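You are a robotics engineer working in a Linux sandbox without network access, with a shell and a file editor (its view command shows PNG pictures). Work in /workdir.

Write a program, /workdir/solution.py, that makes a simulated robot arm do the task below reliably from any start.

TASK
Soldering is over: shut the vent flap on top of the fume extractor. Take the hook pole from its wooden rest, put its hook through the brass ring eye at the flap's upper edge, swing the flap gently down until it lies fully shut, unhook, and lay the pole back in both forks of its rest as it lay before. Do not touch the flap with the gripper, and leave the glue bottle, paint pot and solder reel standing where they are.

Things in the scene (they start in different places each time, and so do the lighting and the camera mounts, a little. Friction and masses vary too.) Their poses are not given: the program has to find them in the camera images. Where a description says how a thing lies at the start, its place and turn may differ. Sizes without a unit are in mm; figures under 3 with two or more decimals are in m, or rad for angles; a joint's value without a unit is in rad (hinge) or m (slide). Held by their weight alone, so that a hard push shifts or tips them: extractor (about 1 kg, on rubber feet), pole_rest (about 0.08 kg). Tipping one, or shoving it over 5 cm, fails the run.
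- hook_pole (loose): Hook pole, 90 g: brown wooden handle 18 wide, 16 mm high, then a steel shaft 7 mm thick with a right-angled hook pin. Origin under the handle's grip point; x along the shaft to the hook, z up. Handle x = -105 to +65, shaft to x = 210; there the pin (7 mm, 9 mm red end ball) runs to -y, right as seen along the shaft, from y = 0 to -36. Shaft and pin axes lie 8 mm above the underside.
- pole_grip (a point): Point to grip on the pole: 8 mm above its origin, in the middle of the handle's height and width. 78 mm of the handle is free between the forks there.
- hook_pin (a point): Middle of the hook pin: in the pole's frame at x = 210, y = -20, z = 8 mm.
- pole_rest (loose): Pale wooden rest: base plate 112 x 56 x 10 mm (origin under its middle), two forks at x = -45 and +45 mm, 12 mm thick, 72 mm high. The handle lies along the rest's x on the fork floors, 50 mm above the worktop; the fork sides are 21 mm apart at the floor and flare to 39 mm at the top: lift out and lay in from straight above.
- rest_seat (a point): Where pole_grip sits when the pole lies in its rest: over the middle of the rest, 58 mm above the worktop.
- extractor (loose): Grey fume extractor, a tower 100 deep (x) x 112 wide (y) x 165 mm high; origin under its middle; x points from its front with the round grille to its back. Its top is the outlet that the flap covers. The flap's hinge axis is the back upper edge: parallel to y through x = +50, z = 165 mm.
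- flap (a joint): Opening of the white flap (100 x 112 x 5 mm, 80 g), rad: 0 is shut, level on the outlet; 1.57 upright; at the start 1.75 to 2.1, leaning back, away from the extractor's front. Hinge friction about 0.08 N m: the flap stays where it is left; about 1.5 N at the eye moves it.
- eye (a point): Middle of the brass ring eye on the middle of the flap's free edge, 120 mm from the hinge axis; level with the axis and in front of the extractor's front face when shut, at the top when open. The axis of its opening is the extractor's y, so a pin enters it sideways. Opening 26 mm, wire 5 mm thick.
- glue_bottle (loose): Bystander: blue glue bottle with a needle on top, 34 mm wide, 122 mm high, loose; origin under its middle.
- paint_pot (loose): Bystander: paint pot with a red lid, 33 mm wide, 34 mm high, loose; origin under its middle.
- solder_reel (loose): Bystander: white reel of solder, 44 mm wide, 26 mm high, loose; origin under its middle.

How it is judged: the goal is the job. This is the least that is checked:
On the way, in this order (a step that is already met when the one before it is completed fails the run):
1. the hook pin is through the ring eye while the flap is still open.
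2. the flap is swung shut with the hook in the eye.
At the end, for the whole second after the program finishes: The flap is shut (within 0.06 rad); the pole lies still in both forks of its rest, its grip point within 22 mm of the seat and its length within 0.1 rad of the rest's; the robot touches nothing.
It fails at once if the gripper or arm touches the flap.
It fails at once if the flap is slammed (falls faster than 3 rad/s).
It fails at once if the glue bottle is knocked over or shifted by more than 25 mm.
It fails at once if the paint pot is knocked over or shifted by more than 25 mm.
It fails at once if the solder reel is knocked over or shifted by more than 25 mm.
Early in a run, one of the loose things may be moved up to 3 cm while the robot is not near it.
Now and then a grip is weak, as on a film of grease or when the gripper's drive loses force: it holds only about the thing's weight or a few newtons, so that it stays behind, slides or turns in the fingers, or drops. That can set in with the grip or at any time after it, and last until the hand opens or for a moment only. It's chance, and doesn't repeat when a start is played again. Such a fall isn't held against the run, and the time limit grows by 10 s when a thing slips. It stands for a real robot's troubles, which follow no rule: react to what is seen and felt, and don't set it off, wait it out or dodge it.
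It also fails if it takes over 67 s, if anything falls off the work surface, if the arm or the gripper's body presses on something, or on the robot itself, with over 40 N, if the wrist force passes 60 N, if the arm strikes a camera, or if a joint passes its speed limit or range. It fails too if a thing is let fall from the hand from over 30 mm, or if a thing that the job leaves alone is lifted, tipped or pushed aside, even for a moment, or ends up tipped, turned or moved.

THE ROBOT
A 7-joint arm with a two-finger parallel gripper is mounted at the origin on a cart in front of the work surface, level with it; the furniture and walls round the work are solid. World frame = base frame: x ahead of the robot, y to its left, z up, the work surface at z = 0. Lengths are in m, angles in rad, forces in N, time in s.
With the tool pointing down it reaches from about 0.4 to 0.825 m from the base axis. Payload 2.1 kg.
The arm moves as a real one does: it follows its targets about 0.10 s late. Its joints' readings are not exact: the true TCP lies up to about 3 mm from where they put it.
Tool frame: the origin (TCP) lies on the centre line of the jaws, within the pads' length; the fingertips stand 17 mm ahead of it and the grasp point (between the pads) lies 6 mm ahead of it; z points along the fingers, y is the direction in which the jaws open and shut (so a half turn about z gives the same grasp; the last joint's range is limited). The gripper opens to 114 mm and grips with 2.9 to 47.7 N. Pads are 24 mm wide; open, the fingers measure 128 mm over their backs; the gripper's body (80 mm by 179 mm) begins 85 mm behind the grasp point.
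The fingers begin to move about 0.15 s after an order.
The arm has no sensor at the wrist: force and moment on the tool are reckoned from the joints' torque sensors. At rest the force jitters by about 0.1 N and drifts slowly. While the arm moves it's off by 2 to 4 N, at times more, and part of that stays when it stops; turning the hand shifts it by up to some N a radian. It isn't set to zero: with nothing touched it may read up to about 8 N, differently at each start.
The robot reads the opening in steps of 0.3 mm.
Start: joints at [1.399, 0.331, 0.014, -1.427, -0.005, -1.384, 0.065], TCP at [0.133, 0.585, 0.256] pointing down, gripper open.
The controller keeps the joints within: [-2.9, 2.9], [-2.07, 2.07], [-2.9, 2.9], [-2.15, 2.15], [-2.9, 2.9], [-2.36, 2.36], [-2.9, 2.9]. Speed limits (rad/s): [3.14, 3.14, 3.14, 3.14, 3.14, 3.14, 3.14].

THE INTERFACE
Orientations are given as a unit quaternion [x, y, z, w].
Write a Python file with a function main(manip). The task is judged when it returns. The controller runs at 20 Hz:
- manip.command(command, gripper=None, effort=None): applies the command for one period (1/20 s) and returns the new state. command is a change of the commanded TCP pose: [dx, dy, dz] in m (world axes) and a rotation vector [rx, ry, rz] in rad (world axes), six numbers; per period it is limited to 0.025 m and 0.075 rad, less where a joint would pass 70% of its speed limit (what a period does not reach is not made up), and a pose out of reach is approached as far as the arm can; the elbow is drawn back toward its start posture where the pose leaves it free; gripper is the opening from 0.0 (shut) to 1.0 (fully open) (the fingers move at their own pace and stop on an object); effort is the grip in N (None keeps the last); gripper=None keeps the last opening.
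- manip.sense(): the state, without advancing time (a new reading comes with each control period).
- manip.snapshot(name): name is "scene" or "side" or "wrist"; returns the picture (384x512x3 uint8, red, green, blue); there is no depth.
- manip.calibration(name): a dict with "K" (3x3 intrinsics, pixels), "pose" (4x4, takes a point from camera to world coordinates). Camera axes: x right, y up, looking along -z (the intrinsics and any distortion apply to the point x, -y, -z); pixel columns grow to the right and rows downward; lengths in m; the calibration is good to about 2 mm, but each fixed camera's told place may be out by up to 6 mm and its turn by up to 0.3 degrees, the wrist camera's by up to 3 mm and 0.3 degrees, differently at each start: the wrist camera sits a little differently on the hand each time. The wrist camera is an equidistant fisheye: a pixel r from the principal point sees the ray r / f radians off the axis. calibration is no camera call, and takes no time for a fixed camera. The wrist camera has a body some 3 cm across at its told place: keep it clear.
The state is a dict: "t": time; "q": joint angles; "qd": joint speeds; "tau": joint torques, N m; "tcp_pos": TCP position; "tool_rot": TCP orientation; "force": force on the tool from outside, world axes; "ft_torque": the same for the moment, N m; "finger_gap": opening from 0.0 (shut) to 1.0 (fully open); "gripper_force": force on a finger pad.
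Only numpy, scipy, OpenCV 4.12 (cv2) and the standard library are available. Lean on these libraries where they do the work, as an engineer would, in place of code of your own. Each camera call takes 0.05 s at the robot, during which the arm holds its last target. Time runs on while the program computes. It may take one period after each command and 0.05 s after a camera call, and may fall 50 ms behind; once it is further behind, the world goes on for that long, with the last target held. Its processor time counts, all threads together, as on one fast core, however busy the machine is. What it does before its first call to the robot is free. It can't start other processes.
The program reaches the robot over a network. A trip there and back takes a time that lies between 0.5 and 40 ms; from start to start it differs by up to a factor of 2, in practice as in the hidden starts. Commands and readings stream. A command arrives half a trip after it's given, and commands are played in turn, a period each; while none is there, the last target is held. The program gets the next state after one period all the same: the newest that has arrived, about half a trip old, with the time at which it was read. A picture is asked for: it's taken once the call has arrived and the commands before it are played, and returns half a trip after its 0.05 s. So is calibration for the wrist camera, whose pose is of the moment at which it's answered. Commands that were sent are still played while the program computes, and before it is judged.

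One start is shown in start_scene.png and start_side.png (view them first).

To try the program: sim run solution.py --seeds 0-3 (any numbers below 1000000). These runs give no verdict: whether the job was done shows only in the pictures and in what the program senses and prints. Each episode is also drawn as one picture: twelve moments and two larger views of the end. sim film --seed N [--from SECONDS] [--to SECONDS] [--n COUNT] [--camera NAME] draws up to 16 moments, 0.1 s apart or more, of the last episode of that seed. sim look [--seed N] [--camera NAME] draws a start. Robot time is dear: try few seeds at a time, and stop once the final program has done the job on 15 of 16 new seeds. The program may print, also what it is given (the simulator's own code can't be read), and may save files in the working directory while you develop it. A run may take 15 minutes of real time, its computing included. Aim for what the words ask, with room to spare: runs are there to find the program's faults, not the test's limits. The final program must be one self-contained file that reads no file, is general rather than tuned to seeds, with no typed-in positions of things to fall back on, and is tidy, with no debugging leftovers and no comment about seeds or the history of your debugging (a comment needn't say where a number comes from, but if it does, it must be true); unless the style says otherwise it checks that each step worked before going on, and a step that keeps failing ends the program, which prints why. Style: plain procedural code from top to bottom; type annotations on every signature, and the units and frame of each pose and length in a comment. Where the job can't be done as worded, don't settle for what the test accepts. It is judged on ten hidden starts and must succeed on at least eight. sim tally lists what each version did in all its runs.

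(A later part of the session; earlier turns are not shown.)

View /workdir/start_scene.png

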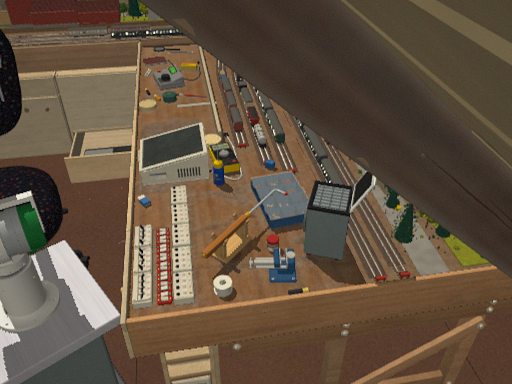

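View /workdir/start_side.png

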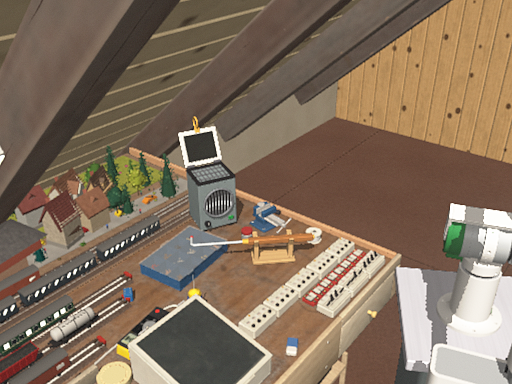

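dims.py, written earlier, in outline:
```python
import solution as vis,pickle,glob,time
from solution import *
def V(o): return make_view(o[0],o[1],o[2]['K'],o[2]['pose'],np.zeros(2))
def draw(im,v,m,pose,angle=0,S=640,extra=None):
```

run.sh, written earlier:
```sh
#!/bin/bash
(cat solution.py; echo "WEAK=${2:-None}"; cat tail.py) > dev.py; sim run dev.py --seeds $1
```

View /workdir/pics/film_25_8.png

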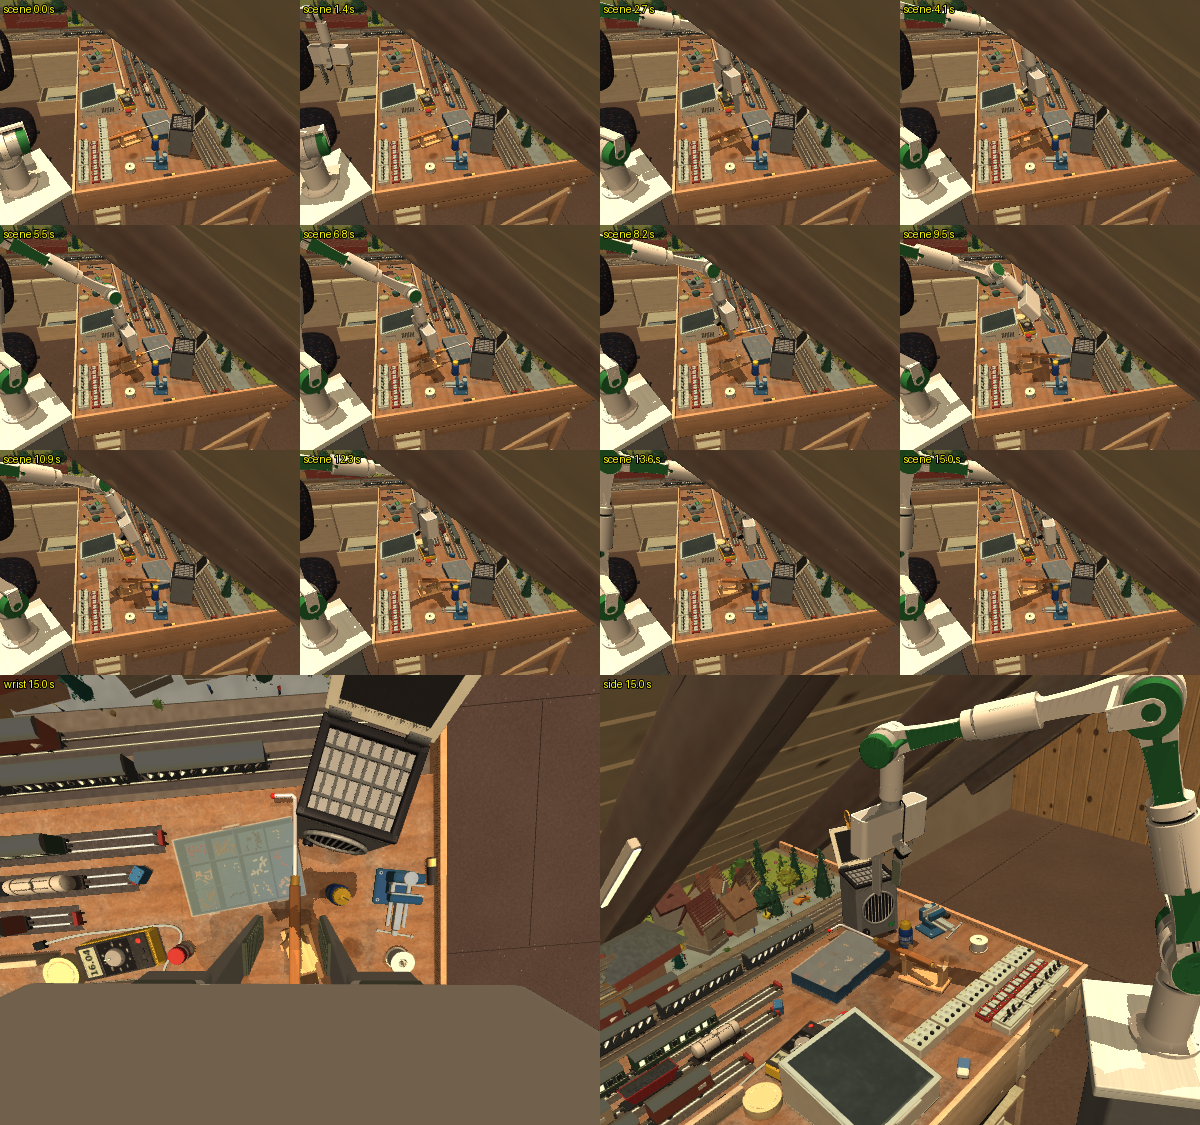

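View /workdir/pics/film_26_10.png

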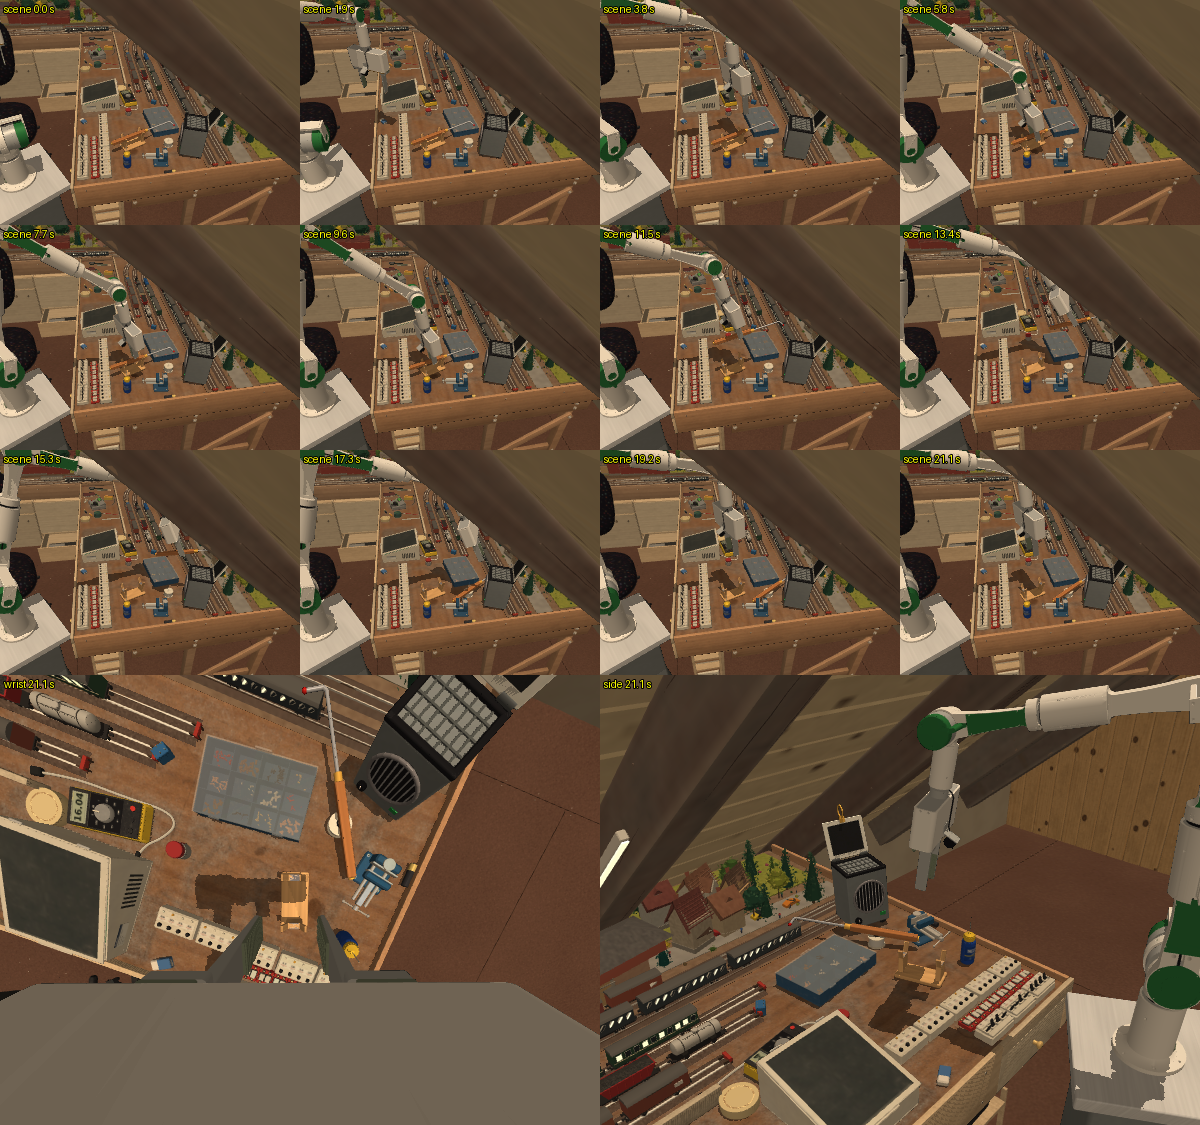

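```bash
cd /workdir; (cat solution.py; echo "WEAK=None"; cat tail.py; cat <<'E'
_sf=shut_flap
def shut_flap(robot,ex):
    global shut_flap
    shut_flap=_sf
    p=robot['target']@robot['grip']
    g=make_pose([p[0,3]+.04,p[1,3]+.085,.19],heading(p)-.15)
    move(robot,hand_for(g,robot['grip']));g[2,3]=.042
    move(robot,hand_for(g,robot['grip']));pause(robot,.5,.04);rise(robot,.2);pause(robot,.8,0.)
    return False
E
) > dev.py; sim run dev.py --seeds 3
```

```bash
cd /workdir; ./run.sh 20-25 | grep -v "measure_grip True"
```

```text
seed 3: ran (45.34 s, 1.27 s of it while the program computed)
  peaks (forces smoothed over 0.04 s; joint_speed as a share of its limit): {'wrist_N': 2.52, 'joint_speed': 0.56}
  printed:
      0.2 search_pole [ 0.4769 -0.1627  0.0575  0.136   0.      0.    ]
      4.5 inspect_pole [ 0.4786 -0.1552  0.0573  0.1478  0.      0.    ] [1.   0.96 0.87]
      6.5 grip_pole True    pin [196.4  20.   45.1] o [-9.5  0.1  3.5] [-0.04  0.29 -0.29 -1.99  0.26 -0.71 -0.64]
      7.6 measure_grip True pin [196.4  20.   45.1] o [-9.5  0.1  3.5] [0.98 0.66 0.8 ] 47.0
     14.8 search_pole [ 0.5189 -0.0683  0.0224  0.0015 -0.1485  0.0262]
     16.3 inspect_pole [ 0.5192 -0.067   0.0189  0.0087 -0.1509  0.0335] [1.   0.96 0.98]
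     16.3 locate_seat True [-0.0005 -0.0001 -0.0029] [0.54]
    The grip gave way or the pole does not lie right; taking it again.
     18.5 grip_pole True    pin [199.   20.4  27.8] o [-9.7 -0.2  4.8] [-0.    0.31 -0.08 -2.07  0.09 -0.5  -0.16]
     19.5 measure_grip True pin [199.7  20.4  28.2] o [-9.   0.1  4.8] [1.   0.79 0.92] 47.0
     22.2 measure_grip True pin [199.7  20.4  28.2] o [-9.   0.1  4.8] [1.   0.55 0.7 ] 47.0
     22.2 refit_extractor True [ 0.665  -0.3188  0.0015 -0.9596  0.0051 -0.0011] 1.776 eye [ 0.7088 -0.3808  0.2836] [0.91 0.65 0.72]
     23.5 measure_grip True pin [199.7  20.4  28.2] o [-9.   0.1  4.8] [1.   0.34 0.44] 47.0
     23.5 refit_extractor True [ 0.6666 -0.3198  0.0023 -0.9644 -0.004   0.0003] 1.781 eye [ 0.7087 -0.3805  0.2849] [0.94 0.65 0.64]
     26.9 measure_grip True pin [199.7  20.4  28.2] o [-9.   0.1  4.8] [0.9  0.66 0.54] 47.0
     27.0 measure_flap 1.397 [0.9  0.64 0.58]
     29.8 measure_grip True pin [199.7  20.4  28.2] o [-9.   0.1  4.8] [1.   0.84 0.66] 47.0
     29.9 measure_flap 0.543 [0.   0.99 0.38]
     33.0 measure_grip True pin [200.   20.4  26.7] o [-8.9  0.2  4.9] [1.   0.87 0.83] 47.0
     33.0 measure_flap 0.007 [0.   0.98 0.44]
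     36.2 measure_grip True pin [200.   20.4  26.7] o [-8.9  0.2  4.9] [0.98 0.49 0.66] 47.0
     36.2 refit_extractor True [ 0.6663 -0.3199  0.002  -0.964  -0.0036  0.0003] -0.0 eye [ 0.626  -0.2619  0.1667] [0.81 0.98 0.76]
     38.4 measure_grip True pin [199.7  20.7  29.4] o [-8.8  0.1  4.9] [1.   0.87 0.92] 47.0
     38.4 locate_seat True [-0.0013 -0.0001  0.0011] [0.74]
     44.0 inspect_pole [ 0.4781 -0.156   0.057   0.145   0.      0.    ] [0.96 0.98 0.89]
     44.0 locate_seat True [-0.0013 -0.0005  0.003 ] [0.71]
    Done: the flap is shut and the pole lies in its rest.
    roof 0.104 q4 -2.07 dF 4.5 file 319401
seed 3 drawn, picture: /workdir/pics/film_27_3.png
1 run
```

```text
seed 20: ran (33.4 s, 0.78 s of it while the program computed)
  peaks (forces smoothed over 0.04 s; joint_speed as a share of its limit): {'wrist_N': 1.7, 'joint_speed': 0.6}
  printed:
      0.2 search_pole [ 0.4975 -0.1281  0.0571  0.1041  0.      0.    ]
      4.4 inspect_pole [ 0.4932 -0.117   0.0556  0.1174  0.      0.    ] [1.   0.96 0.96]
      6.4 grip_pole True    pin [196.2  19.9  45.4] o [-9.6 -0.2  3.7] [ 0.04  0.29 -0.27 -1.99  0.23 -0.69 -0.49]
     10.3 refit_extractor True [ 0.6506 -0.335   0.0028 -0.9867  0.0198  0.0034] 1.892 eye [ 0.7013 -0.4134  0.2799] [0.9  0.76 0.68]
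     11.5 refit_extractor True [ 0.6519 -0.3356  0.0024 -0.9879  0.0126  0.0058] 1.893 eye [ 0.7009 -0.413   0.2801] [0.89 0.71 0.61]
     15.2 measure_flap 1.4 [0.88 0.8  0.58]
     18.1 measure_flap 0.54 [0.   0.98 0.41]
     21.2 measure_flap -0.002 [0.   0.98 0.36]
     24.4 refit_extractor True [ 0.651  -0.3371  0.0011 -0.9813  0.0125  0.0061] -0.004 eye [ 0.6124 -0.2812  0.1665] [0.79 0.98 0.68]
     26.4 locate_seat True [-0.0014 -0.0013  0.0006] [0.81]
     32.0 inspect_pole [ 0.4918 -0.118   0.0556  0.1145  0.      0.    ] [1.   0.98 0.96]
     32.0 locate_seat True [-0.0021 -0.0008  0.0084] [0.75]
    Done: the flap is shut and the pole lies in its rest.
    roof 0.126 q4 -2.02 dF 4.3 file 338128
seed 21: ran (37.96 s, 1.32 s of it while the program computed)
  peaks (forces smoothed over 0.04 s; joint_speed as a share of its limit): {'wrist_N': 1.8, 'joint_speed': 0.62}
  printed:
      0.2 search_pole [ 0.4757 -0.1254  0.0577  0.2714  0.      0.    ]
      4.3 inspect_pole [ 0.4794 -0.1249  0.058   0.2794  0.      0.    ] [0.95 0.98 0.91]
      6.4 grip_pole True    pin [196.4  19.5  45.5] o [-9.5 -0.1  3.8] [ 0.02  0.28 -0.3  -2.    0.28 -0.72 -0.73]
     10.7 refit_extractor True [ 0.6874 -0.3299  0.0033 -1.1439  0.0727 -0.0548] 1.97 eye [ 0.7493 -0.4296  0.2708] [0.98 0.51 0.54]
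     12.4 refit_extractor True [ 0.688  -0.3309  0.003  -1.1463  0.0662 -0.0541] 1.97 eye [ 0.7487 -0.4293  0.2712] [0.95 0.52 0.65]
     18.6 measure_flap 1.391 [0.87 0.56 0.56]
     21.7 measure_flap 0.533 [0.   0.99 0.33]
     25.0 measure_flap 0.004 [0.   0.98 0.19]
     28.5 refit_extractor True [ 0.6885 -0.3317  0.0027 -1.1435  0.0015 -0.0001] 0.001 eye [ 0.6596 -0.2682  0.1679] [0.83 0.98 0.68]
     31.0 locate_seat True [-0.0023 -0.0006 -0.0004] [0.78]
     36.6 inspect_pole [ 0.4797 -0.1264  0.0575  0.2771  0.      0.    ] [0.96 0.98 0.92]
     36.6 locate_seat True [-0.0023 -0.0005  0.0052] [0.72]
    Done: the flap is shut and the pole lies in its rest.
    roof 0.085 q4 -2.02 dF 5.1 file 338168
seed 22: ran (34.12 s, 0.83 s of it while the program computed)
  peaks (forces smoothed over 0.04 s; joint_speed as a share of its limit): {'wrist_N': 2.74, 'joint_speed': 0.53}
  printed:
      0.2 search_pole [ 0.5081 -0.0898  0.0577 -0.2681  0.      0.    ]
      4.3 inspect_pole [ 0.5131 -0.0893  0.0574 -0.2602  0.      0.    ] [1.   0.95 0.85]
      6.4 grip_pole True    pin [196.5  19.8  44.8] o [-9.4 -0.1  3.4] [ 0.16  0.31 -0.28 -1.98  0.08 -0.67  0.1 ]
      9.8 refit_extractor True [ 0.6665 -0.3136  0.002  -0.9323  0.0034 -0.0023] 1.913 eye [ 0.7214 -0.3864  0.2797] [0.93 0.7  0.72]
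     11.9 refit_extractor True [ 0.6665 -0.313   0.0026 -0.9397  0.0053 -0.0017] 1.909 eye [ 0.7208 -0.3864  0.2803] [0.96 0.69 0.59]
     15.5 measure_flap 1.387 [0.94 0.75 0.66]
     18.4 measure_flap 0.556 [0.   1.   0.35]
     21.5 measure_flap 0.009 [0.   0.98 0.41]
     25.6 refit_extractor True [ 0.6666 -0.3127  0.0024 -0.9396  0.0056 -0.0008] 0.0 eye [ 0.626  -0.2569  0.1678] [0.81 0.98 0.66]
     27.2 locate_seat True [-0.0017 -0.0007 -0.0038] [0.82]
     32.7 inspect_pole [ 0.5135 -0.09    0.0571 -0.2593  0.      0.    ] [1.   0.93 0.83]
     32.7 locate_seat True [-0.0018 -0.      0.0078] [0.76]
    Done: the flap is shut and the pole lies in its rest.
    roof 0.133 q4 -2.00 dF 4.7 file 326075
seed 23: ran (34.21 s, 0.87 s of it while the program computed)
  peaks (forces smoothed over 0.04 s; joint_speed as a share of its limit): {'wrist_N': 2.42, 'joint_speed': 0.63}
  printed:
      0.3 search_pole [ 0.487  -0.14    0.0575  0.1323  0.      0.    ]
      4.5 inspect_pole [ 0.4883 -0.1395  0.0574  0.1402  0.      0.    ] [0.95 0.85 0.96]
      6.5 grip_pole True    pin [196.6  19.7  44.9] o [-9.3 -0.   3.4] [-0.01  0.3  -0.28 -1.98  0.25 -0.7  -0.58]
     10.6 refit_extractor True [ 0.6755 -0.281   0.0017 -1.1337  0.0043 -0.0019] 1.975 eye [ 0.7176 -0.3699  0.2767] [0.94 0.67 0.6 ]
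     11.9 refit_extractor True [ 0.6758 -0.2799  0.0026 -1.1362  0.0066 -0.0004] 1.971 eye [ 0.7174 -0.3693  0.2775] [0.99 0.66 0.56]
     15.8 measure_flap 1.368 [0.95 0.59 0.56]
     18.6 measure_flap 0.539 [0.   0.95 0.22]
     21.8 measure_flap 0.008 [0.   0.98 0.19]
     25.0 refit_extractor True [ 0.6752 -0.2794  0.0029 -1.1377  0.0067  0.0002] -0.007 eye [ 0.6463 -0.2169  0.1676] [0.84 0.96 0.7 ]
     27.2 locate_seat True [-0.0017 -0.0003 -0.0068] [0.78]
     32.8 inspect_pole [ 0.4876 -0.1403  0.0577  0.1406  0.      0.    ] [0.94 0.82 0.95]
     32.8 locate_seat True [-0.0018 -0.0004 -0.0044] [0.84]
    Done: the flap is shut and the pole lies in its rest.
    roof 0.118 q4 -2.01 dF 5.6 file 332657
seed 24: ran (34.05 s, 0.78 s of it while the program computed)
  peaks (forces smoothed over 0.04 s; joint_speed as a share of its limit): {'wrist_N': 2.2, 'joint_speed': 0.61}
  printed:
      0.2 search_pole [ 0.4945 -0.1621  0.0574  0.0825  0.      0.    ]
      4.5 inspect_pole [ 0.4987 -0.1568  0.0573  0.0953  0.      0.    ] [0.95 0.96 0.93]
      6.5 grip_pole True    pin [196.9  20.   44.2] o [-9.   0.1  3. ] [-0.06  0.32 -0.24 -1.95  0.23 -0.71 -0.55]
     10.5 refit_extractor True [ 0.6405 -0.3658  0.002  -1.1692  0.0144 -0.0056] 1.974 eye [ 0.6815 -0.4582  0.276 ] [1.   0.71 0.4 ]
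     11.8 refit_extractor True [ 0.6407 -0.3668  0.0012 -1.1712  0.0073 -0.0057] 1.976 eye [ 0.6807 -0.4577  0.2758] [0.98 0.71 0.58]
     15.7 measure_flap 1.395 [0.83 0.71 0.52]
     18.6 measure_flap 0.536 [0.  1.  0.2]
     21.7 measure_flap 0.002 [0.   0.98 0.18]
     24.9 refit_extractor True [ 0.6398 -0.3666  0.0011 -1.1703  0.0074 -0.0047] -0.003 eye [ 0.6137 -0.303   0.1662] [0.9  0.98 0.7 ]
     27.1 locate_seat True [-0.0012 -0.0008 -0.0063] [0.88]
     32.7 inspect_pole [ 0.4987 -0.1576  0.0569  0.0935  0.      0.    ] [1.   0.97 0.93]
     32.7 locate_seat True [-0.0019 -0.0005  0.0042] [0.73]
    Done: the flap is shut and the pole lies in its rest.
    roof 0.105 q4 -1.98 dF 4.3 file 351793
seed 25: ran (36.35 s, 0.68 s of it while the program computed)
  peaks (forces smoothed over 0.04 s; joint_speed as a share of its limit): {'wrist_N': 3.15, 'joint_speed': 0.59}
  printed:
      0.2 search_pole [ 0.4826 -0.1142  0.0568  0.0188  0.      0.    ]
      4.3 inspect_pole [ 0.4867 -0.1108  0.0582  0.0328  0.      0.    ] [1.   0.96 0.96]
      6.4 grip_pole True    pin [196.4  19.5  45.5] o [-9.5 -0.4  3.8] [ 0.09  0.28 -0.3  -2.01  0.2  -0.68 -0.37]
      7.3 measure_grip False pin [196.4  19.5  45.5] o [-9.5 -0.4  3.8] [1.   0.96 0.96] 0.0
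    The grip gave way or the pole does not lie right; taking it again.
      9.3 grip_pole True    pin [196.2  19.5  45.7] o [-9.6 -0.5  4. ] [ 0.08  0.27 -0.3  -2.02  0.2  -0.67 -0.37]
     13.0 refit_extractor True [ 0.6697 -0.3129  0.0031 -0.9226  0.0149  0.0018] 2.01 eye [ 0.7327 -0.397   0.2751] [0.95 0.65 0.77]
     14.4 refit_extractor True [ 0.6706 -0.3138  0.0028 -0.9254  0.0097  0.0038] 2.013 eye [ 0.7323 -0.3975  0.2753] [0.97 0.63 0.59]
     18.3 measure_flap 1.4 [0.89 0.75 0.62]
     21.2 measure_flap 0.535 [0.   0.98 0.43]
     24.3 measure_flap 0.009 [0.   0.98 0.41]
     27.5 refit_extractor True [ 0.6712 -0.3149  0.0013 -0.929   0.0097  0.0042] -0.0 eye [ 0.6296 -0.2605  0.1669] [0.85 0.98 0.74]
     29.4 locate_seat True [-0.0011 -0.0008 -0.0103] [0.83]
     35.0 inspect_pole [ 0.487  -0.1112  0.0582  0.0339  0.      0.    ] [1.   0.96 0.96]
     35.0 locate_seat True [-0.0012 -0.0009  0.0056] [0.76]
    Done: the flap is shut and the pole lies in its rest.
    roof 0.133 q4 -2.03 dF 4.8 file 321768
seed 20 drawn, picture: /workdir/pics/film_33_20.png
seed 21 drawn, picture: /workdir/pics/film_33_21.png
seed 22 drawn, picture: /workdir/pics/film_33_22.png
seed 23 drawn, picture: /workdir/pics/film_33_23.png
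seed 24 drawn, picture: /workdir/pics/film_33_24.png
seed 25 drawn, picture: /workdir/pics/film_33_25.png
6 run
```

```bash
cd /workdir; python3 - <<'E'
from dims import *
P=[];Ex=[]
for f in glob.glob('d/r_*'):
    D=pickle.load(open(f,'rb'));F=D['fits']
    e=[x[4]['pose'] for x in F if x[0]=='refit_extractor']
    if e: Ex.append(righted(e[-1],1));P.append([x[4]['pose'] for x in F if x[0]=='inspect_pole'][0])
pts=np.r_[np.linspace([0,0,0],[.21,0,0],50),np.linspace([.21,0,0],BALL,10)]
def cl(p,e):
    r=transform(e,np.linspace([-.05,0,0],[-.088,0,0],9))[:,:2];return np.linalg.norm(transform(p,pts)[:,None,:2]-r,axis=2).min()-.005
print(np.sort([cl(p,e) for p,e in zip(P,Ex)]));print(np.sort([cl(p,e) for p in P for e in Ex])[:20],len(P)**2)
E
cat solution.py | sed -n '1,60p;330,900p'; awk 'length>118' solution.py; wc -l solution.py
```

```text
[0.0755 0.0887 0.0978 0.1003 0.1051 0.1066 0.1069 0.1072 0.1259 0.1261 0.1333 0.1337 0.1501 0.1538 0.1648 0.1774]
[0.032  0.0411 0.0457 0.0497 0.0503 0.0508 0.0522 0.0526 0.0564 0.0587 0.0596 0.0608 0.0614 0.0616 0.062  0.0662 0.0679 0.0712 0.0713 0.0722] 256
"""Shut the fume extractor's flap with the hook pole, then lay the pole back in its rest.

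Lengths are in m, angles in rad, forces in N, times in s, image measures in px.
A pose is a 4x4 matrix; "pose of A in B" takes a point from frame A to frame B.
Frames: world, tool, rest and extractor are those of the task. The pole frame has the task's
axes, with its origin at the grip point. The flap frame has its origin in the middle of the
hinge axis, and the extractor's axes when the flap is shut.
"""
from typing import Any

import cv2
import numpy as np
from scipy.optimize import least_squares
from scipy.spatial.transform import Rotation

Array = np.ndarray
Record = dict[str, Any]

X, Y, Z = np.eye(3)

# The things.
SEAT_HEIGHT = 0.058                      # m, pole axis above the rest's origin
HINGE = np.array([0.05, 0.0, 0.165])     # m, extractor frame
EYE = np.array([-0.12, 0.0, 0.0])        # m, flap frame
PIN = np.array([0.21, -0.02, 0.0])       # m, pole frame
BALL = np.array([0.21, -0.036, 0.0])     # m, pole frame
SEAL = (-0.088, -0.012, 0.044, -0.0027)  # m, flap frame: black seal's x from, x to, half width, z
RIM = 0.155                              # m, extractor frame: z of the black rim's lower edge
OUTLET = (-0.039, 0.039, 0.0455, 0.158)  # m, extractor frame: the same for the pale outlet grid

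# Weights of a view's channels (brightness, log red/green, log green/blue).
# The colour ratios hardly change in shadow.
BRIGHT = np.array([2.0, 0.0, 0.0])
RED = np.array([0.0, 1.5, 0.0])
WARM = np.array([0.0, 1.0, 1.0])
YELLOW = np.array([0.0, -1.0, 1.0])
STEEL = BRIGHT - WARM

# The robot.
HAND_ROW = 295                           # px, the wrist picture shows the gripper's body below this row
SHOULDER = np.array([0.0, 0.0, 0.214])   # m, world
WRIST = np.array([0.0, 0.0, -0.323])     # m, tool frame
GRASP = np.array([0.0, 0.0, 0.006])      # m, tool frame
FOLDED = 0.465                           # m, shoulder to wrist with the elbow just short of its limit
STROKE = 0.114                           # m, full opening of the gripper
RELEASED = 0.05                          # m, opening with which to go over the handle
EFFORT = 47.0                            # N

# The plan.
GRIP_AT = 0.01                           # m, pole x at which the handle is gripped
GRIP_LEAN = 0.2                          # rad, the hand leans back from the hook, clear of the roof
CARRY_HEIGHT = 0.19                      # m, world z of the pole, above the bystanders
SLACK = 0.0095                           # m, from the middle of the eye to where the pin bears on it
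THROUGH = -0.002                         # m, extractor y of the pin's middle when in the eye
BESIDE = 0.04                            # m, extractor y of the pin's middle when out of the eye
SLIP = 0.012                             # m, shift of the pin in the hand that calls for a new grip
SHUT = 0.025                             # rad, measured opening that counts as fully shut


# ---------------------------------------------------------------- geometry
                found.append(corners if signed > 0 else corners[::-1])
    return found


def find_extractor(view: Record) -> Record | None:
    """Find the extractor by the black seal on its open flap. It need not stand level."""
    model = extractor_model(np.pi / 2)
    camera = view["pose"]  # m, world
    ahead = camera[:3, 3] - camera[:3, 2] * (camera[2, 3] - HINGE[2]) / camera[2, 2]  # m, world
    guess = np.array([*ahead[:2], 0, np.arctan2(-camera[1, 2], -camera[0, 2]), 0, 0, 1.93])
    best = None
    for corners in dark_quadrilaterals(view):
        nadir = project(view, camera[:3, 3] - Z)
        top = np.argmax(np.linalg.norm((corners + np.roll(corners, -1, axis=0)) / 2 - nadir, axis=1))
        state = least_squares(seal_misfit, guess, args=(view, np.roll(corners, -top, axis=0)),
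                              method="lm", max_nfev=120).x
        result = fit([view], model, make_pose(state[:3], *state[3:6]),
                     [0.02, 0.02, 0.005, 0.1, 0.1, 0.2, 0.15], state[6], 7.0)
        if result["agreement"][0] > (0.5 if best is None else best["agreement"][0]):
            best = result
    return best


def work_grid(heights: Any) -> Array:
    # Points (m, world) all over the space in front of the arm, at the given heights (m, world z).
    grid = np.meshgrid(np.arange(0.25, 0.95, 0.008), np.arange(-0.6, 0.6, 0.008), heights)
    return np.stack(grid, axis=-1).reshape(-1, 3)


def lowest_value(views: list[Record], maps: list[Array], points: Array) -> Array:
    # The least that any view's map shows at the points (m, world).
    values = []
    for view, image in zip(views, maps):
        pixels = np.rint(project(view, points)).astype(int)
        inside = in_picture(view, pixels)
        values.append(inside * image[pixels[..., 1] * inside, pixels[..., 0] * inside])
    return np.min(values, axis=0)


def find_pole(views: list[Record], heights: Any, pitches: Any, least: float) -> Array | None:
    """Pose of the pole in the world (m), found by its orange handle in the fixed views.

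    heights (m, world z of the handle's middle) and pitches (rad) are those to try;
    least is the agreement with the views that a find must have.
    """
    maps = []
    for view in views:
        orange = np.minimum(view["channels"][..., 1], view["channels"][..., 2])
        orange = np.maximum(orange, np.percentile(orange[::3, ::3], 85))
        narrow = cv2.morphologyEx(orange, cv2.MORPH_TOPHAT, np.ones((15, 15)))
        maps.append(cv2.GaussianBlur(np.clip(narrow - 0.06, 0, 0.15), (0, 0), 2.0))
    middles = work_grid(heights)  # m, world
    middles = middles[np.argsort(-lowest_value(views, maps, middles))[:150]]
    yaw, pitch = (a.ravel() for a in np.meshgrid(np.arange(0, np.pi, 0.07), pitches))
    axes = np.c_[np.cos(yaw) * np.cos(pitch), np.sin(yaw) * np.cos(pitch), -np.sin(pitch)]
    stations = np.r_[-0.105, np.linspace(-0.08, 0.08, 9), 0.105]  # m from the handle's middle
    values = lowest_value(views, maps, middles[:, None, None] + axes[:, None] * stations[:, None])
    scores = np.sqrt(values) @ np.r_[-0.5, np.ones(9), -0.5]

    model, best, best_agreement = pole_model(), None, least
    tilt = 0.1 if len(pitches) > 1 else 0.0  # rad
    for _ in range(5):
        i, j = np.unravel_index(np.argmax(scores), scores.shape)
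        for turned in (make_pose(middles[i], yaw[j], pitch[j]), make_pose(middles[i], yaw[j] + np.pi, -pitch[j])):
            result = fit(views, model, turned @ make_pose(0.021 * X), [0.01, 0.01, 0.003, tilt, tilt, 0.1, 0],
                         reach=10.0)
            if np.mean(result["agreement"]) > best_agreement:
                best, best_agreement = result["pose"], np.mean(result["agreement"])
        if best_agreement > 0.75:
            break
        scores[np.linalg.norm(middles - middles[i], axis=1) < 0.02] = 0
    return best


# ---------------------------------------------------------------- the robot

def tool_pose(state: Record) -> Array:
    # Pose of the tool in the world (m), as read.
    pose = make_pose(state["tcp_pos"])
    pose[:3, :3] = Rotation.from_quat(state["tool_rot"]).as_matrix()
    return pose


def look(robot: Record, names: tuple[str, ...] = ("wrist", "scene", "side")) -> list[Record]:
    views = []
    for name in names:
        image, camera = robot["manip"].snapshot(name), robot["cameras"][name]
        pose = camera["pose"]  # m; wrist camera in the tool frame, the others in the world
        if name == "wrist":
            robot["seen_from"] = tool_pose(robot["manip"].sense())
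            pose = robot["seen_from"] @ pose
        views.append(make_view(name, image, camera["K"], pose, camera["shift"]))
    return views


def keep_shifts(robot: Record, result: Record) -> None:
    for name, shift, share in zip(("wrist", "scene", "side"), result["shifts"], result["agreement"]):
        if share > 0.5:
            robot["cameras"][name]["shift"] = shift


def connect(manip: Any) -> Record:
    """Collect the robot's state, and correct the wrist camera's place by where it sees the fingers."""
    tool = tool_pose(manip.sense())  # m, world
    cameras = {name: dict(manip.calibration(name), shift=np.zeros(2)) for name in ("wrist", "scene", "side")}
    cameras["wrist"]["pose"] = np.linalg.inv(tool) @ cameras["wrist"]["pose"]
    robot = {"manip": manip, "cameras": cameras,
             "force": manip.sense()["force"],  # N, world: running mean of the drifting reading
             "target": tool,     # m, commanded pose of the tool in the world
             "seen_from": tool,  # m, pose of the tool in the world at the last wrist picture
             "grip": np.eye(4)}  # m, pose of the held pole in the tool frame
    view, = look(robot, ("wrist",))
    fingers = fit([view], finger_model(), robot["seen_from"], [0.002, 0.002, 0.001, 0, 0, 0, 0])
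    if fingers["agreement"][0] > 0.6:
        cameras["wrist"]["pose"] = np.linalg.inv(fingers["pose"]) @ view["pose"]
    return robot


def pause(robot: Record, seconds: float, opening: float | None = None, effort: float | None = None) -> None:
    # opening (m between the pads) and effort (N) are ordered if given.
    for _ in range(round(20 * seconds)):
        robot["manip"].command(np.zeros(6), None if opening is None else opening / STROKE, effort)


def holding(robot: Record) -> bool:
    return 0.012 < robot["manip"].sense()["finger_gap"] * STROKE < 0.027


def squeezing(robot: Record) -> bool:
    return holding(robot) and robot["manip"].sense()["gripper_force"] > EFFORT / 2


def ramp(seconds: float) -> Array:
    # Smooth progress from 0 to 1, one value a period.
    share = np.linspace(0, 1, max(round(20 * seconds), 2) + 1)[1:]
    return share ** 2 * (3 - 2 * share)


def follow(robot: Record, path: list[Array]) -> None:
    """Play tool poses (m, world), one a period. A sudden force makes the arm back off and stop."""
    for pose in path:
        force = robot["manip"].command(difference(robot["target"], pose))["force"]  # N, world
        robot["target"] = pose
        push = force - robot["force"]  # N, world
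        robot["force"] = robot["force"] + 0.1 * push
        if np.linalg.norm(push) > 18:
            for _ in range(4):
                robot["manip"].command(np.r_[0.005 * push / np.linalg.norm(push), 0, 0, 0])  # m, world
            raise RuntimeError("the arm ran into something")


def move(robot: Record, goal: Array, speed: float = 0.2, settle: float = 0.3) -> None:
    # Straight to the tool pose `goal` (m, world) at a mean speed (m/s), then rest for `settle` (s).
    start = robot["target"]
    change = (difference(start, goal).reshape(2, 3) @ start[:3, :3]).ravel()  # m and rad, tool frame
    distance, turn = np.linalg.norm(change.reshape(2, 3), axis=1)
    seconds = max(distance / speed, turn / 0.7, 2.2 * np.sqrt(distance), np.sqrt(turn))
    follow(robot, [nudged(start, share * change) for share in ramp(seconds)])
    pause(robot, settle)


def move_exactly(robot: Record, goal: Array, speed: float = 0.2) -> None:
    # As move, in free space: make up what the settled reading falls short of `goal` (m, world).
    move(robot, goal, speed, 0.4)
    distance, turn = np.linalg.norm(difference(tool_pose(robot["manip"].sense()), goal).reshape(2, 3), axis=1)
    if distance > 0.0025 or turn > 0.01:  # m, rad
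        pause(robot, 0.4)
        robot["target"] = tool_pose(robot["manip"].sense())
        move(robot, goal, speed)


def shift_hand(robot: Record, offset: Array, speed: float = 0.2, settle: float = 0.3) -> None:
    # offset: m, world axes.
    move(robot, make_pose(offset) @ robot["target"], speed, settle)


def rise(robot: Record, height: float) -> None:
    # Straight up until the tool is at least at `height` (m, world z).
    shift_hand(robot, max(height - robot["target"][2, 3], 0) * Z, settle=0.0)


def hand_for(pole: Array, grip: Array) -> Array:
    """Tool pose (m, world) for a pole pose (m, world) and a grip (m, pole in the tool frame).

    Near the base the elbow cannot fold enough for the hand to lean back: it is then set more upright.
    """
    hand = pole @ np.linalg.inv(grip)
    while np.linalg.norm(transform(hand, WRIST) - SHOULDER) < FOLDED and hand[2, 0] > -0.4:
        hand = hand @ make_pose(GRASP, pitch=-0.005) @ make_pose(-GRASP)
    return hand


# ---------------------------------------------------------------- the pole and its rest

def best_of(views: list[Record], model: Record, poses: list[Array], angles: Any = (0.0,)) -> tuple[Array, float]:
    # The pose (m, world) and flap angle (rad) that agree best with the views.
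    trials = [(pose, angle) for pose in poses for angle in angles]
    scores = [sum(agreement(view, model, *trial) ** 2 for view in views) for trial in trials]
    return trials[np.argmax(scores)]


def search_pole(robot: Record) -> Array:
    # Pose of the pole in the world (m), in its rest or wherever it has fallen.
    views = look(robot, ("scene", "side"))
    pole = find_pole(views, [SEAT_HEIGHT], [0.0], 0.75)
    if pole is None:
        pole = find_pole(views, np.arange(0.008, 0.2, 0.012), np.arange(-1.2, 1.21, 0.15), 0.5)
    if pole is None:
        raise RuntimeError("the pole is not to be seen")
    return pole


def inspect_pole(robot: Record, pole: Array) -> tuple[Array, Record]:
    """Look down on the lying pole from near its pose (m, world): its exact pose and the wrist view."""
    for _ in range(4):
        if not 0.38 < np.hypot(*pole[:2, 3]) < 0.72 or abs(heading(pole)) > 2.0:  # m from the base, rad
            raise RuntimeError("the pole lies where the hand cannot take it")
        above = make_pose([*pole[:2, 3], max(0.22, pole[2, 3] + 0.07)], heading(pole))  # m, world
        move_exactly(robot, above @ make_pose(0.03 * X, pitch=-0.1, roll=np.pi), 0.3)
        views = look(robot)
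        result = fit(views, pole_model(), pole, [0.01, 0.01, 0.005, 0.05, 0.05, 0.1, 0], reach=14.0)
        seen = result["pose"]  # m, world
        if abs(seen[2, 0]) < 0.025 and abs(seen[2, 3] - SEAT_HEIGHT) < 0.006:
            level = make_pose([*seen[:2, 3], SEAT_HEIGHT], heading(seen))  # m, world
            result = fit(views, pole_model(), level, [0.005, 0.005, 0.002, 0, 0, 0.05, 0], reach=14.0)
        if result["agreement"][0] < 0.65 or max(result["agreement"][1:]) < 0.6:
            pole = search_pole(robot)
            continue
        keep_shifts(robot, result)
        moved, pole = np.linalg.norm(difference(pole, result["pose"])[:3]), result["pose"]  # m, world
        if moved < 0.015:
            if max(agreement(view, hook_model(), pole) for view in views) < 0.3:
                raise RuntimeError("the pole has rolled over")
            return pole, views[0]
< truncated lines 297-338 >
..._ = best_of(views, joined([ferrule_model(), hook_model()]),
                          [pole @ make_pose(x * X) for x in np.arange(-0.06, 0.11, 0.001)])  # m, pole x
    other = fit(views, model, pole, [0.005, 0.001, 0.003, 0, 0.1, 0.01, 0])
    if np.sum(np.square(other["agreement"])) > np.sum(np.square(result["agreement"])) + 0.12:
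        result = other
    if max(result["agreement"]) < 0.5:
        return False
    seen = np.linalg.inv(hand) @ result["pose"]                           # m, pole in the tool frame
    slip = np.linalg.norm(transform(seen, PIN) - transform(before, PIN))  # m
    clear_views = sum(share > 0.7 for share in result["agreement"][1:])
    if slid or slip > (0.008, 0.005, 0.0)[clear_views]:  # m, what so many fixed views can resolve
        robot["grip"] = seen
    return slip < SLIP and squeezing(robot)


def grip_pole(robot: Record, pole: Array) -> bool:
    """Go down over the handle of the pole at its pose (m, world) and close the fingers."""
    upright = make_pose(pole[:3, 3], heading(pole), -np.arcsin(pole[2, 0]))  # m, world
    wanted = make_pose(GRASP) @ np.linalg.inv(make_pose(GRIP_AT * X, pitch=-GRIP_LEAN, roll=np.pi))  # m, tool
    hand = hand_for(upright, wanted)     # m, world
    hand[2, 3] = max(hand[2, 3], 0.022)  # m, keeps the fingertips off the worktop
    pause(robot, 0.05, RELEASED, EFFORT)
    if robot["target"][2, 3] > hand[2, 3] + 0.05:
        move(robot, make_pose(0.04 * Z) @ hand, settle=0.0)
    move(robot, hand, 0.08, 0.1)
    pause(robot, 0.65, 0.0, EFFORT)
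    robot["grip"] = np.linalg.inv(tool_pose(robot["manip"].sense())) @ upright
    return squeezing(robot)


def carry_to(robot: Record, pole: Array) -> None:
    # Bring the pole over a pose (m, world), high enough for both its ends to clear the bystanders.
    hand = hand_for(make_pose([*pole[:2, 3], CARRY_HEIGHT], heading(pole)), robot["grip"])  # m, world
    lowest = transform(hand @ robot["grip"], np.array([PIN, -0.105 * X]))[:, 2].min()  # m, world z
    move_exactly(robot, make_pose(np.clip(0.15 - lowest, 0, 0.12) * Z) @ hand)


def lay_pole(robot: Record, seat: Array) -> None:
    """Lower the pole from above into the forks, to the pose `seat` (m, world).

    A pole that has slid in the fingers is set down that far along that they miss the forks.
    """
    fingers = transform(np.linalg.inv(robot["grip"]), GRASP)[0]  # m, pole x
    if 0.021 < abs(fingers) < 0.068:
        free = np.copysign(0.021 if -0.048 < fingers < 0.04 else 0.068, fingers)  # m, rest x
        seat = seat @ make_pose((free - fingers) * X)
    hand = hand_for(seat, robot["grip"])              # m, world
    early = 0.05 * abs((hand @ robot["grip"])[2, 0])  # m, a sloping pole meets one fork this much sooner
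    if robot["target"][2, 3] > hand[2, 3] + 0.04:
        move(robot, make_pose(0.03 * Z) @ hand, 0.12, 0.1)
    move(robot, make_pose(min(early + 0.002, 0.02) * Z) @ hand, 0.04, 0.0)
    pause(robot, 0.25, 0.0, 6.0)
    move(robot, make_pose(0.0005 * Z) @ hand, 0.02, 0.15)


def return_pole(robot: Record, seat: Array) -> Array:
    """Check from beside the rest where it stands, and lay the pole in. Returns the seat (m, world)."""
    carry_to(robot, seat @ make_pose(0.07 * Y))
    views = look(robot)
    measure_grip(robot, views)
    if holding(robot):
        seat = locate_seat(views[0], seat)
        carry_to(robot, seat)
    if holding(robot):
        lay_pole(robot, seat)
    return seat


def let_go(robot: Record) -> None:
    pause(robot, 0.6, RELEASED, EFFORT)
    if robot["manip"].sense()["finger_gap"] * STROKE < RELEASED - 0.015:
        raise RuntimeError("the gripper does not open")


def pole_below_fingers(robot: Record, seat: Array) -> Array | None:
    # The pole's pose (m, world), if the open hand is at the rest and sees it lying in its seat.
    if np.linalg.norm(difference(robot["target"], seat)[:3]) > 0.06:
        return None
    result = fit(look(robot), pole_model(), seat, [0.005, 0.002, 0, 0, 0, 0.02, 0])
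    return result["pose"] if min(result["agreement"]) > 0.65 and seated(result["pose"], seat) else None


# ---------------------------------------------------------------- the flap

def hand_at_eye(robot: Record, extractor: Array, angle: float, beside: float = THROUGH) -> Array:
    """Tool pose (m, world) that puts the pin `beside` (m, extractor y) the eye's place at `angle` (rad).

    extractor: m, world. The pole slopes up to the open flap, which keeps the arm under the roof,
    and down to the shut one, which keeps the hand above the bystanders.
    """
    pin = transform(flap_pose(extractor, angle), EYE + beside * Y)  # m, world
    pole = make_pose(pin, heading(extractor), 0.12 - 0.18 * angle) @ make_pose(-PIN)  # m, world
    hand = hand_for(pole, robot["grip"])
    return make_pose(pin - transform(hand @ robot["grip"], PIN)) @ hand


def righted(extractor: Array, share: float) -> Array:
    # The extractor's pose (m, world) when it has rocked back by `share` of its tilt.
    return nudged(extractor, np.r_[0, 0, 0, share * np.cross(Z, extractor[2, :3])])


def stances(extractor: Array) -> list[Array]:
    """The poses (m, world) that the extractor may take, from the present one to the firm one.

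    With a foot unsupported it leans back, and a pull at the eye rocks it level.
    """
    if np.arccos(min(extractor[2, 2], 1.0)) < 0.04:
        return [extractor]
    return [righted(extractor, share) for share in np.linspace(0, 1, 6)]


def measure_flap(views: list[Record], extractor: Record, lowest: float, highest: float) -> None:
    # Update the flap's angle, which lies between lowest and highest (rad), and the extractor's stance.
    angles = np.arange(max(lowest, 0.0), highest, 0.03)
    pose, angle = best_of(views, flap_model(), extractor["stances"], angles)  # m, world; rad
    tilt = 0.01 if len(extractor["stances"]) > 1 else 0.0  # rad
    extractor.update(fit(views, extractor_model(angle), pose, [0.001, 0.001, 0.001, tilt, tilt, 0, 0.05], angle))


def refit_extractor(robot: Record, views: list[Record], extractor: Record, guess: Record) -> bool:
    # Update the extractor's pose (m, world) and flap angle (rad), if the wrist view bears them out.
    wide_open = guess["angle"] > 1.2
    tilt = 0.03 if wide_open or len(extractor["stances"]) > 1 else 0.003  # rad
    result = fit(views, extractor_model(guess["angle"]), guess["pose"],
                 [0.005, 0.005, 0.003, tilt, tilt, 0.03, 0.05], guess["angle"])
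    if result["agreement"][0] < 0.55:
        return False
    extractor.update(result)
    keep_shifts(robot, result)
    if wide_open or len(extractor["stances"]) == 1:
        extractor["stances"] = stances(result["pose"])
    return True


def survey(robot: Record, extractor: Record) -> bool:
    """Raise the hook so that the wrist camera sees the flap, and measure it. False if the grip fails."""
    for _ in range(3):
        top = transform(extractor["pose"], HINGE * Z)  # m, world
        front = make_pose(top, heading(extractor["pose"]))  # m, world
        move_exactly(robot, front @ make_pose([-0.16, 0.04, 0.085], 0.25, -0.7, np.pi))
        views = look(robot)
        if not measure_grip(robot, views):
            return False
        guess = find_extractor(views[0]) if extractor["angle"] > 1.5 else None
        if refit_extractor(robot, views, extractor, guess or extractor):
            return True
        measure_flap(views, extractor, 0.0, 2.2)
    raise RuntimeError("the wrist camera cannot make out the extractor")


def hook(robot: Record, extractor: Record) -> bool:
    """Bring the pin beside the eye, check the aim from close by, and slide the pin through."""
    outward = -flap_pose(extractor["pose"], extractor["angle"])[:3, 0]  # unit vector, world
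    beside = hand_at_eye(robot, extractor["pose"], extractor["angle"], BESIDE)  # m, world
    move_exactly(robot, make_pose(0.02 * outward + 0.015 * extractor["pose"][:3, 1]) @ beside, 0.12)
    views = look(robot)
    if not measure_grip(robot, views):
        return False
    if extractor["angle"] > 1.6 and not refit_extractor(robot, views, extractor, extractor):
        return False
    move(robot, hand_at_eye(robot, extractor["pose"], extractor["angle"], BESIDE), 0.06, 0.15)
    move(robot, hand_at_eye(robot, extractor["pose"], extractor["angle"]), 0.045, 0.1)
    return squeezing(robot)


def pull(robot: Record, path: list[Array]) -> list[Array]:
    """Play tool poses (m, world) until the grip is felt or seen to give. Returns those not played."""
    for played, pose in enumerate(path, 1):
        follow(robot, [pose])
        if not squeezing(robot) or (played % 7 == 0 and not handle_in_place(robot, *look(robot, ("wrist",)))):
            return path[played:]
    return []


def swing(robot: Record, extractor: Record) -> bool:
    """Draw the flap down in stages, checking after each that it follows and that the grip holds."""
    lead = SLACK / -EYE[0]  # rad by which the pin runs ahead of the eye
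    seating = 0.04          # rad of extra travel that seats the flap on the outlet
    stance, start, path = extractor["pose"], extractor["angle"], []  # stance and path: m, world
    if len(stances(stance)) > 1:
        path = [hand_at_eye(robot, righted(stance, share), start - share * lead) for share in ramp(2.0)]
        stance, start = righted(stance, 1.0), start - lead
    for end in [angle for angle in (1.35, 0.45) if angle < start - 0.2] + [-lead - seating]:  # rad
        rate = 0.55 if end > 0 else 0.3  # rad/s
        angles = start + (end - start) * ramp(0.3 + (start - end) / rate)
        path += [hand_at_eye(robot, stance, angle) for angle in angles]
        while path:
            path = pull(robot, path)
            pause(robot, 0.3)
            views = look(robot)
            firm = measure_grip(robot, views)
            pin = transform(np.linalg.inv(stance) @ robot["seen_from"] @ robot["grip"], PIN) - HINGE  # m, extractor
            expected = min(np.arctan2(pin[2], -pin[0]) + lead, extractor["angle"])                    # rad
            measure_flap(views, extractor, expected - 0.25, extractor["angle"] + 0.1)
            if not firm or extractor["angle"] > expected + 0.2:
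                return False
        start = end
    return True


def unhook(robot: Record, extractor: Record) -> None:
    """If the hook is at the eye, centre the pin in the opening, draw it out sideways and back off."""
    axes = extractor["pose"][:3, :3]
    eye = transform(flap_pose(extractor["pose"], extractor["angle"]), EYE)  # m, world
    gap = (eye - transform(robot["target"] @ robot["grip"], PIN)) @ axes    # m, extractor axes
    if np.linalg.norm(gap) > 0.08:
        return
    if np.hypot(gap[0], gap[2]) < 0.02:
        shift_hand(robot, axes @ (gap * [1, 0, 1]), 0.04, 0.0)
    sway = 0.025 if len(extractor["stances"]) > 1 else 0.0  # m, the eye may rock after the pin
    shift_hand(robot, axes @ (max(gap[1] + BESIDE + sway, 0) * Y), 0.06, 0.05)
    shift_hand(robot, axes @ [-0.02, 0.005, 0.025], 0.1, 0.0)


def shut_flap(robot: Record, extractor: Record) -> bool:
    """True once the flap is seen to be shut, False if the pole must first be gripped afresh."""
    first = transform(robot["grip"], PIN)  # m, tool frame
    for _ in range(4):
        if not survey(robot, extractor):
            return False
        if extractor["angle"] < SHUT:
            return True
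        if not (hook(robot, extractor) and swing(robot, extractor)):
            print("The hook lost the eye or the grip gave way; backing out.")
        if holding(robot):
            unhook(robot, extractor)
        if not squeezing(robot) or np.linalg.norm(transform(robot["grip"], PIN) - first) > SLIP:
            return extractor["angle"] < SHUT
    raise RuntimeError("the flap will not shut")


# ---------------------------------------------------------------- the job

def check_room(robot: Record, pole: Array, extractor: Array) -> None:
    """Stop if the hand would meet the extractor or the glue bottle on a fallen pole (poses: m, world)."""
    views = look(robot, ("scene", "side"))
    blue = [cv2.blur(-view["channels"][..., 2], (5, 5)) for view in views]
    places = work_grid([0.035])  # m, world, at the height of the bottle's blue body
    blueness = lowest_value(views, blue, places)
    obstacles = [(extractor[:3, 3], 0.075)]  # centre (m, world) and radius (m)
    if blueness.max() > 0.6 and pole[2, 3] < 0.045:  # m; higher up the hand clears the needle
        obstacles.append((places[np.argmax(blueness)], 0.012))
    for centre, radius in obstacles:
        offset = transform(np.linalg.inv(make_pose(pole[:3, 3], heading(pole))), centre)  # m, level pole frame
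        beyond_hand = np.maximum(np.abs(offset[:2] - [-0.015, 0]) - [0.045, 0.09], 0)     # m, same axes
        if np.linalg.norm(beyond_hand) < radius:
            raise RuntimeError("the pole has fallen too near the extractor or the glue bottle")


def do_job(robot: Record) -> None:
    extractor = find_extractor(*look(robot, ("side",))) or find_extractor(*look(robot, ("scene",)))
    if extractor is None:
        raise RuntimeError("the extractor's open flap is not to be seen")
    extractor["stances"] = [extractor["pose"]]
    pole, _ = inspect_pole(robot, search_pole(robot))  # m, world
    seat, shut = pole, False                           # seat: m, world, where the pole belongs
    for _ in range(6):
        if grip_pole(robot, pole):
            unhook(robot, extractor)
            shift_hand(robot, 0.03 * Z, 0.06)
            firm = measure_grip(robot, look(robot))
            if firm or (holding(robot) and not seated(pole, seat)):
                rise(robot, CARRY_HEIGHT)
                leans_back = robot["grip"][2, 0] > 0
                if firm and leans_back and not shut:
                    shut = shut_flap(robot, extractor)
                if holding(robot):
                    seat = return_pole(robot, seat)
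            elif holding(robot):
                lay_pole(robot, seat)
        laid = holding(robot)
        let_go(robot)

        pole = None if shut else pole_below_fingers(robot, seat)
        if pole is None:
            rise(robot, 0.16)
            pole = seat
            if not laid:
                move(robot, make_pose([*seat[:2, 3], 0.26], heading(seat), -0.1, np.pi))  # m, world
                pole = search_pole(robot)
                if not seated(pole, seat):
                    check_room(robot, pole, extractor["pose"])
            pole, view = inspect_pole(robot, pole)
            seat = locate_seat(view, seat)
            if shut and seated(pole, seat):
                return
        print("The grip gave way or the pole does not lie right; taking it again.")
    raise RuntimeError("the pole keeps slipping")


def main(manip: Any) -> None:
    cv2.setNumThreads(1)
    try:
        do_job(connect(manip))
        print("Done: the flap is shut and the pole lies in its rest.")
    except RuntimeError as reason:
901 solution.py
```

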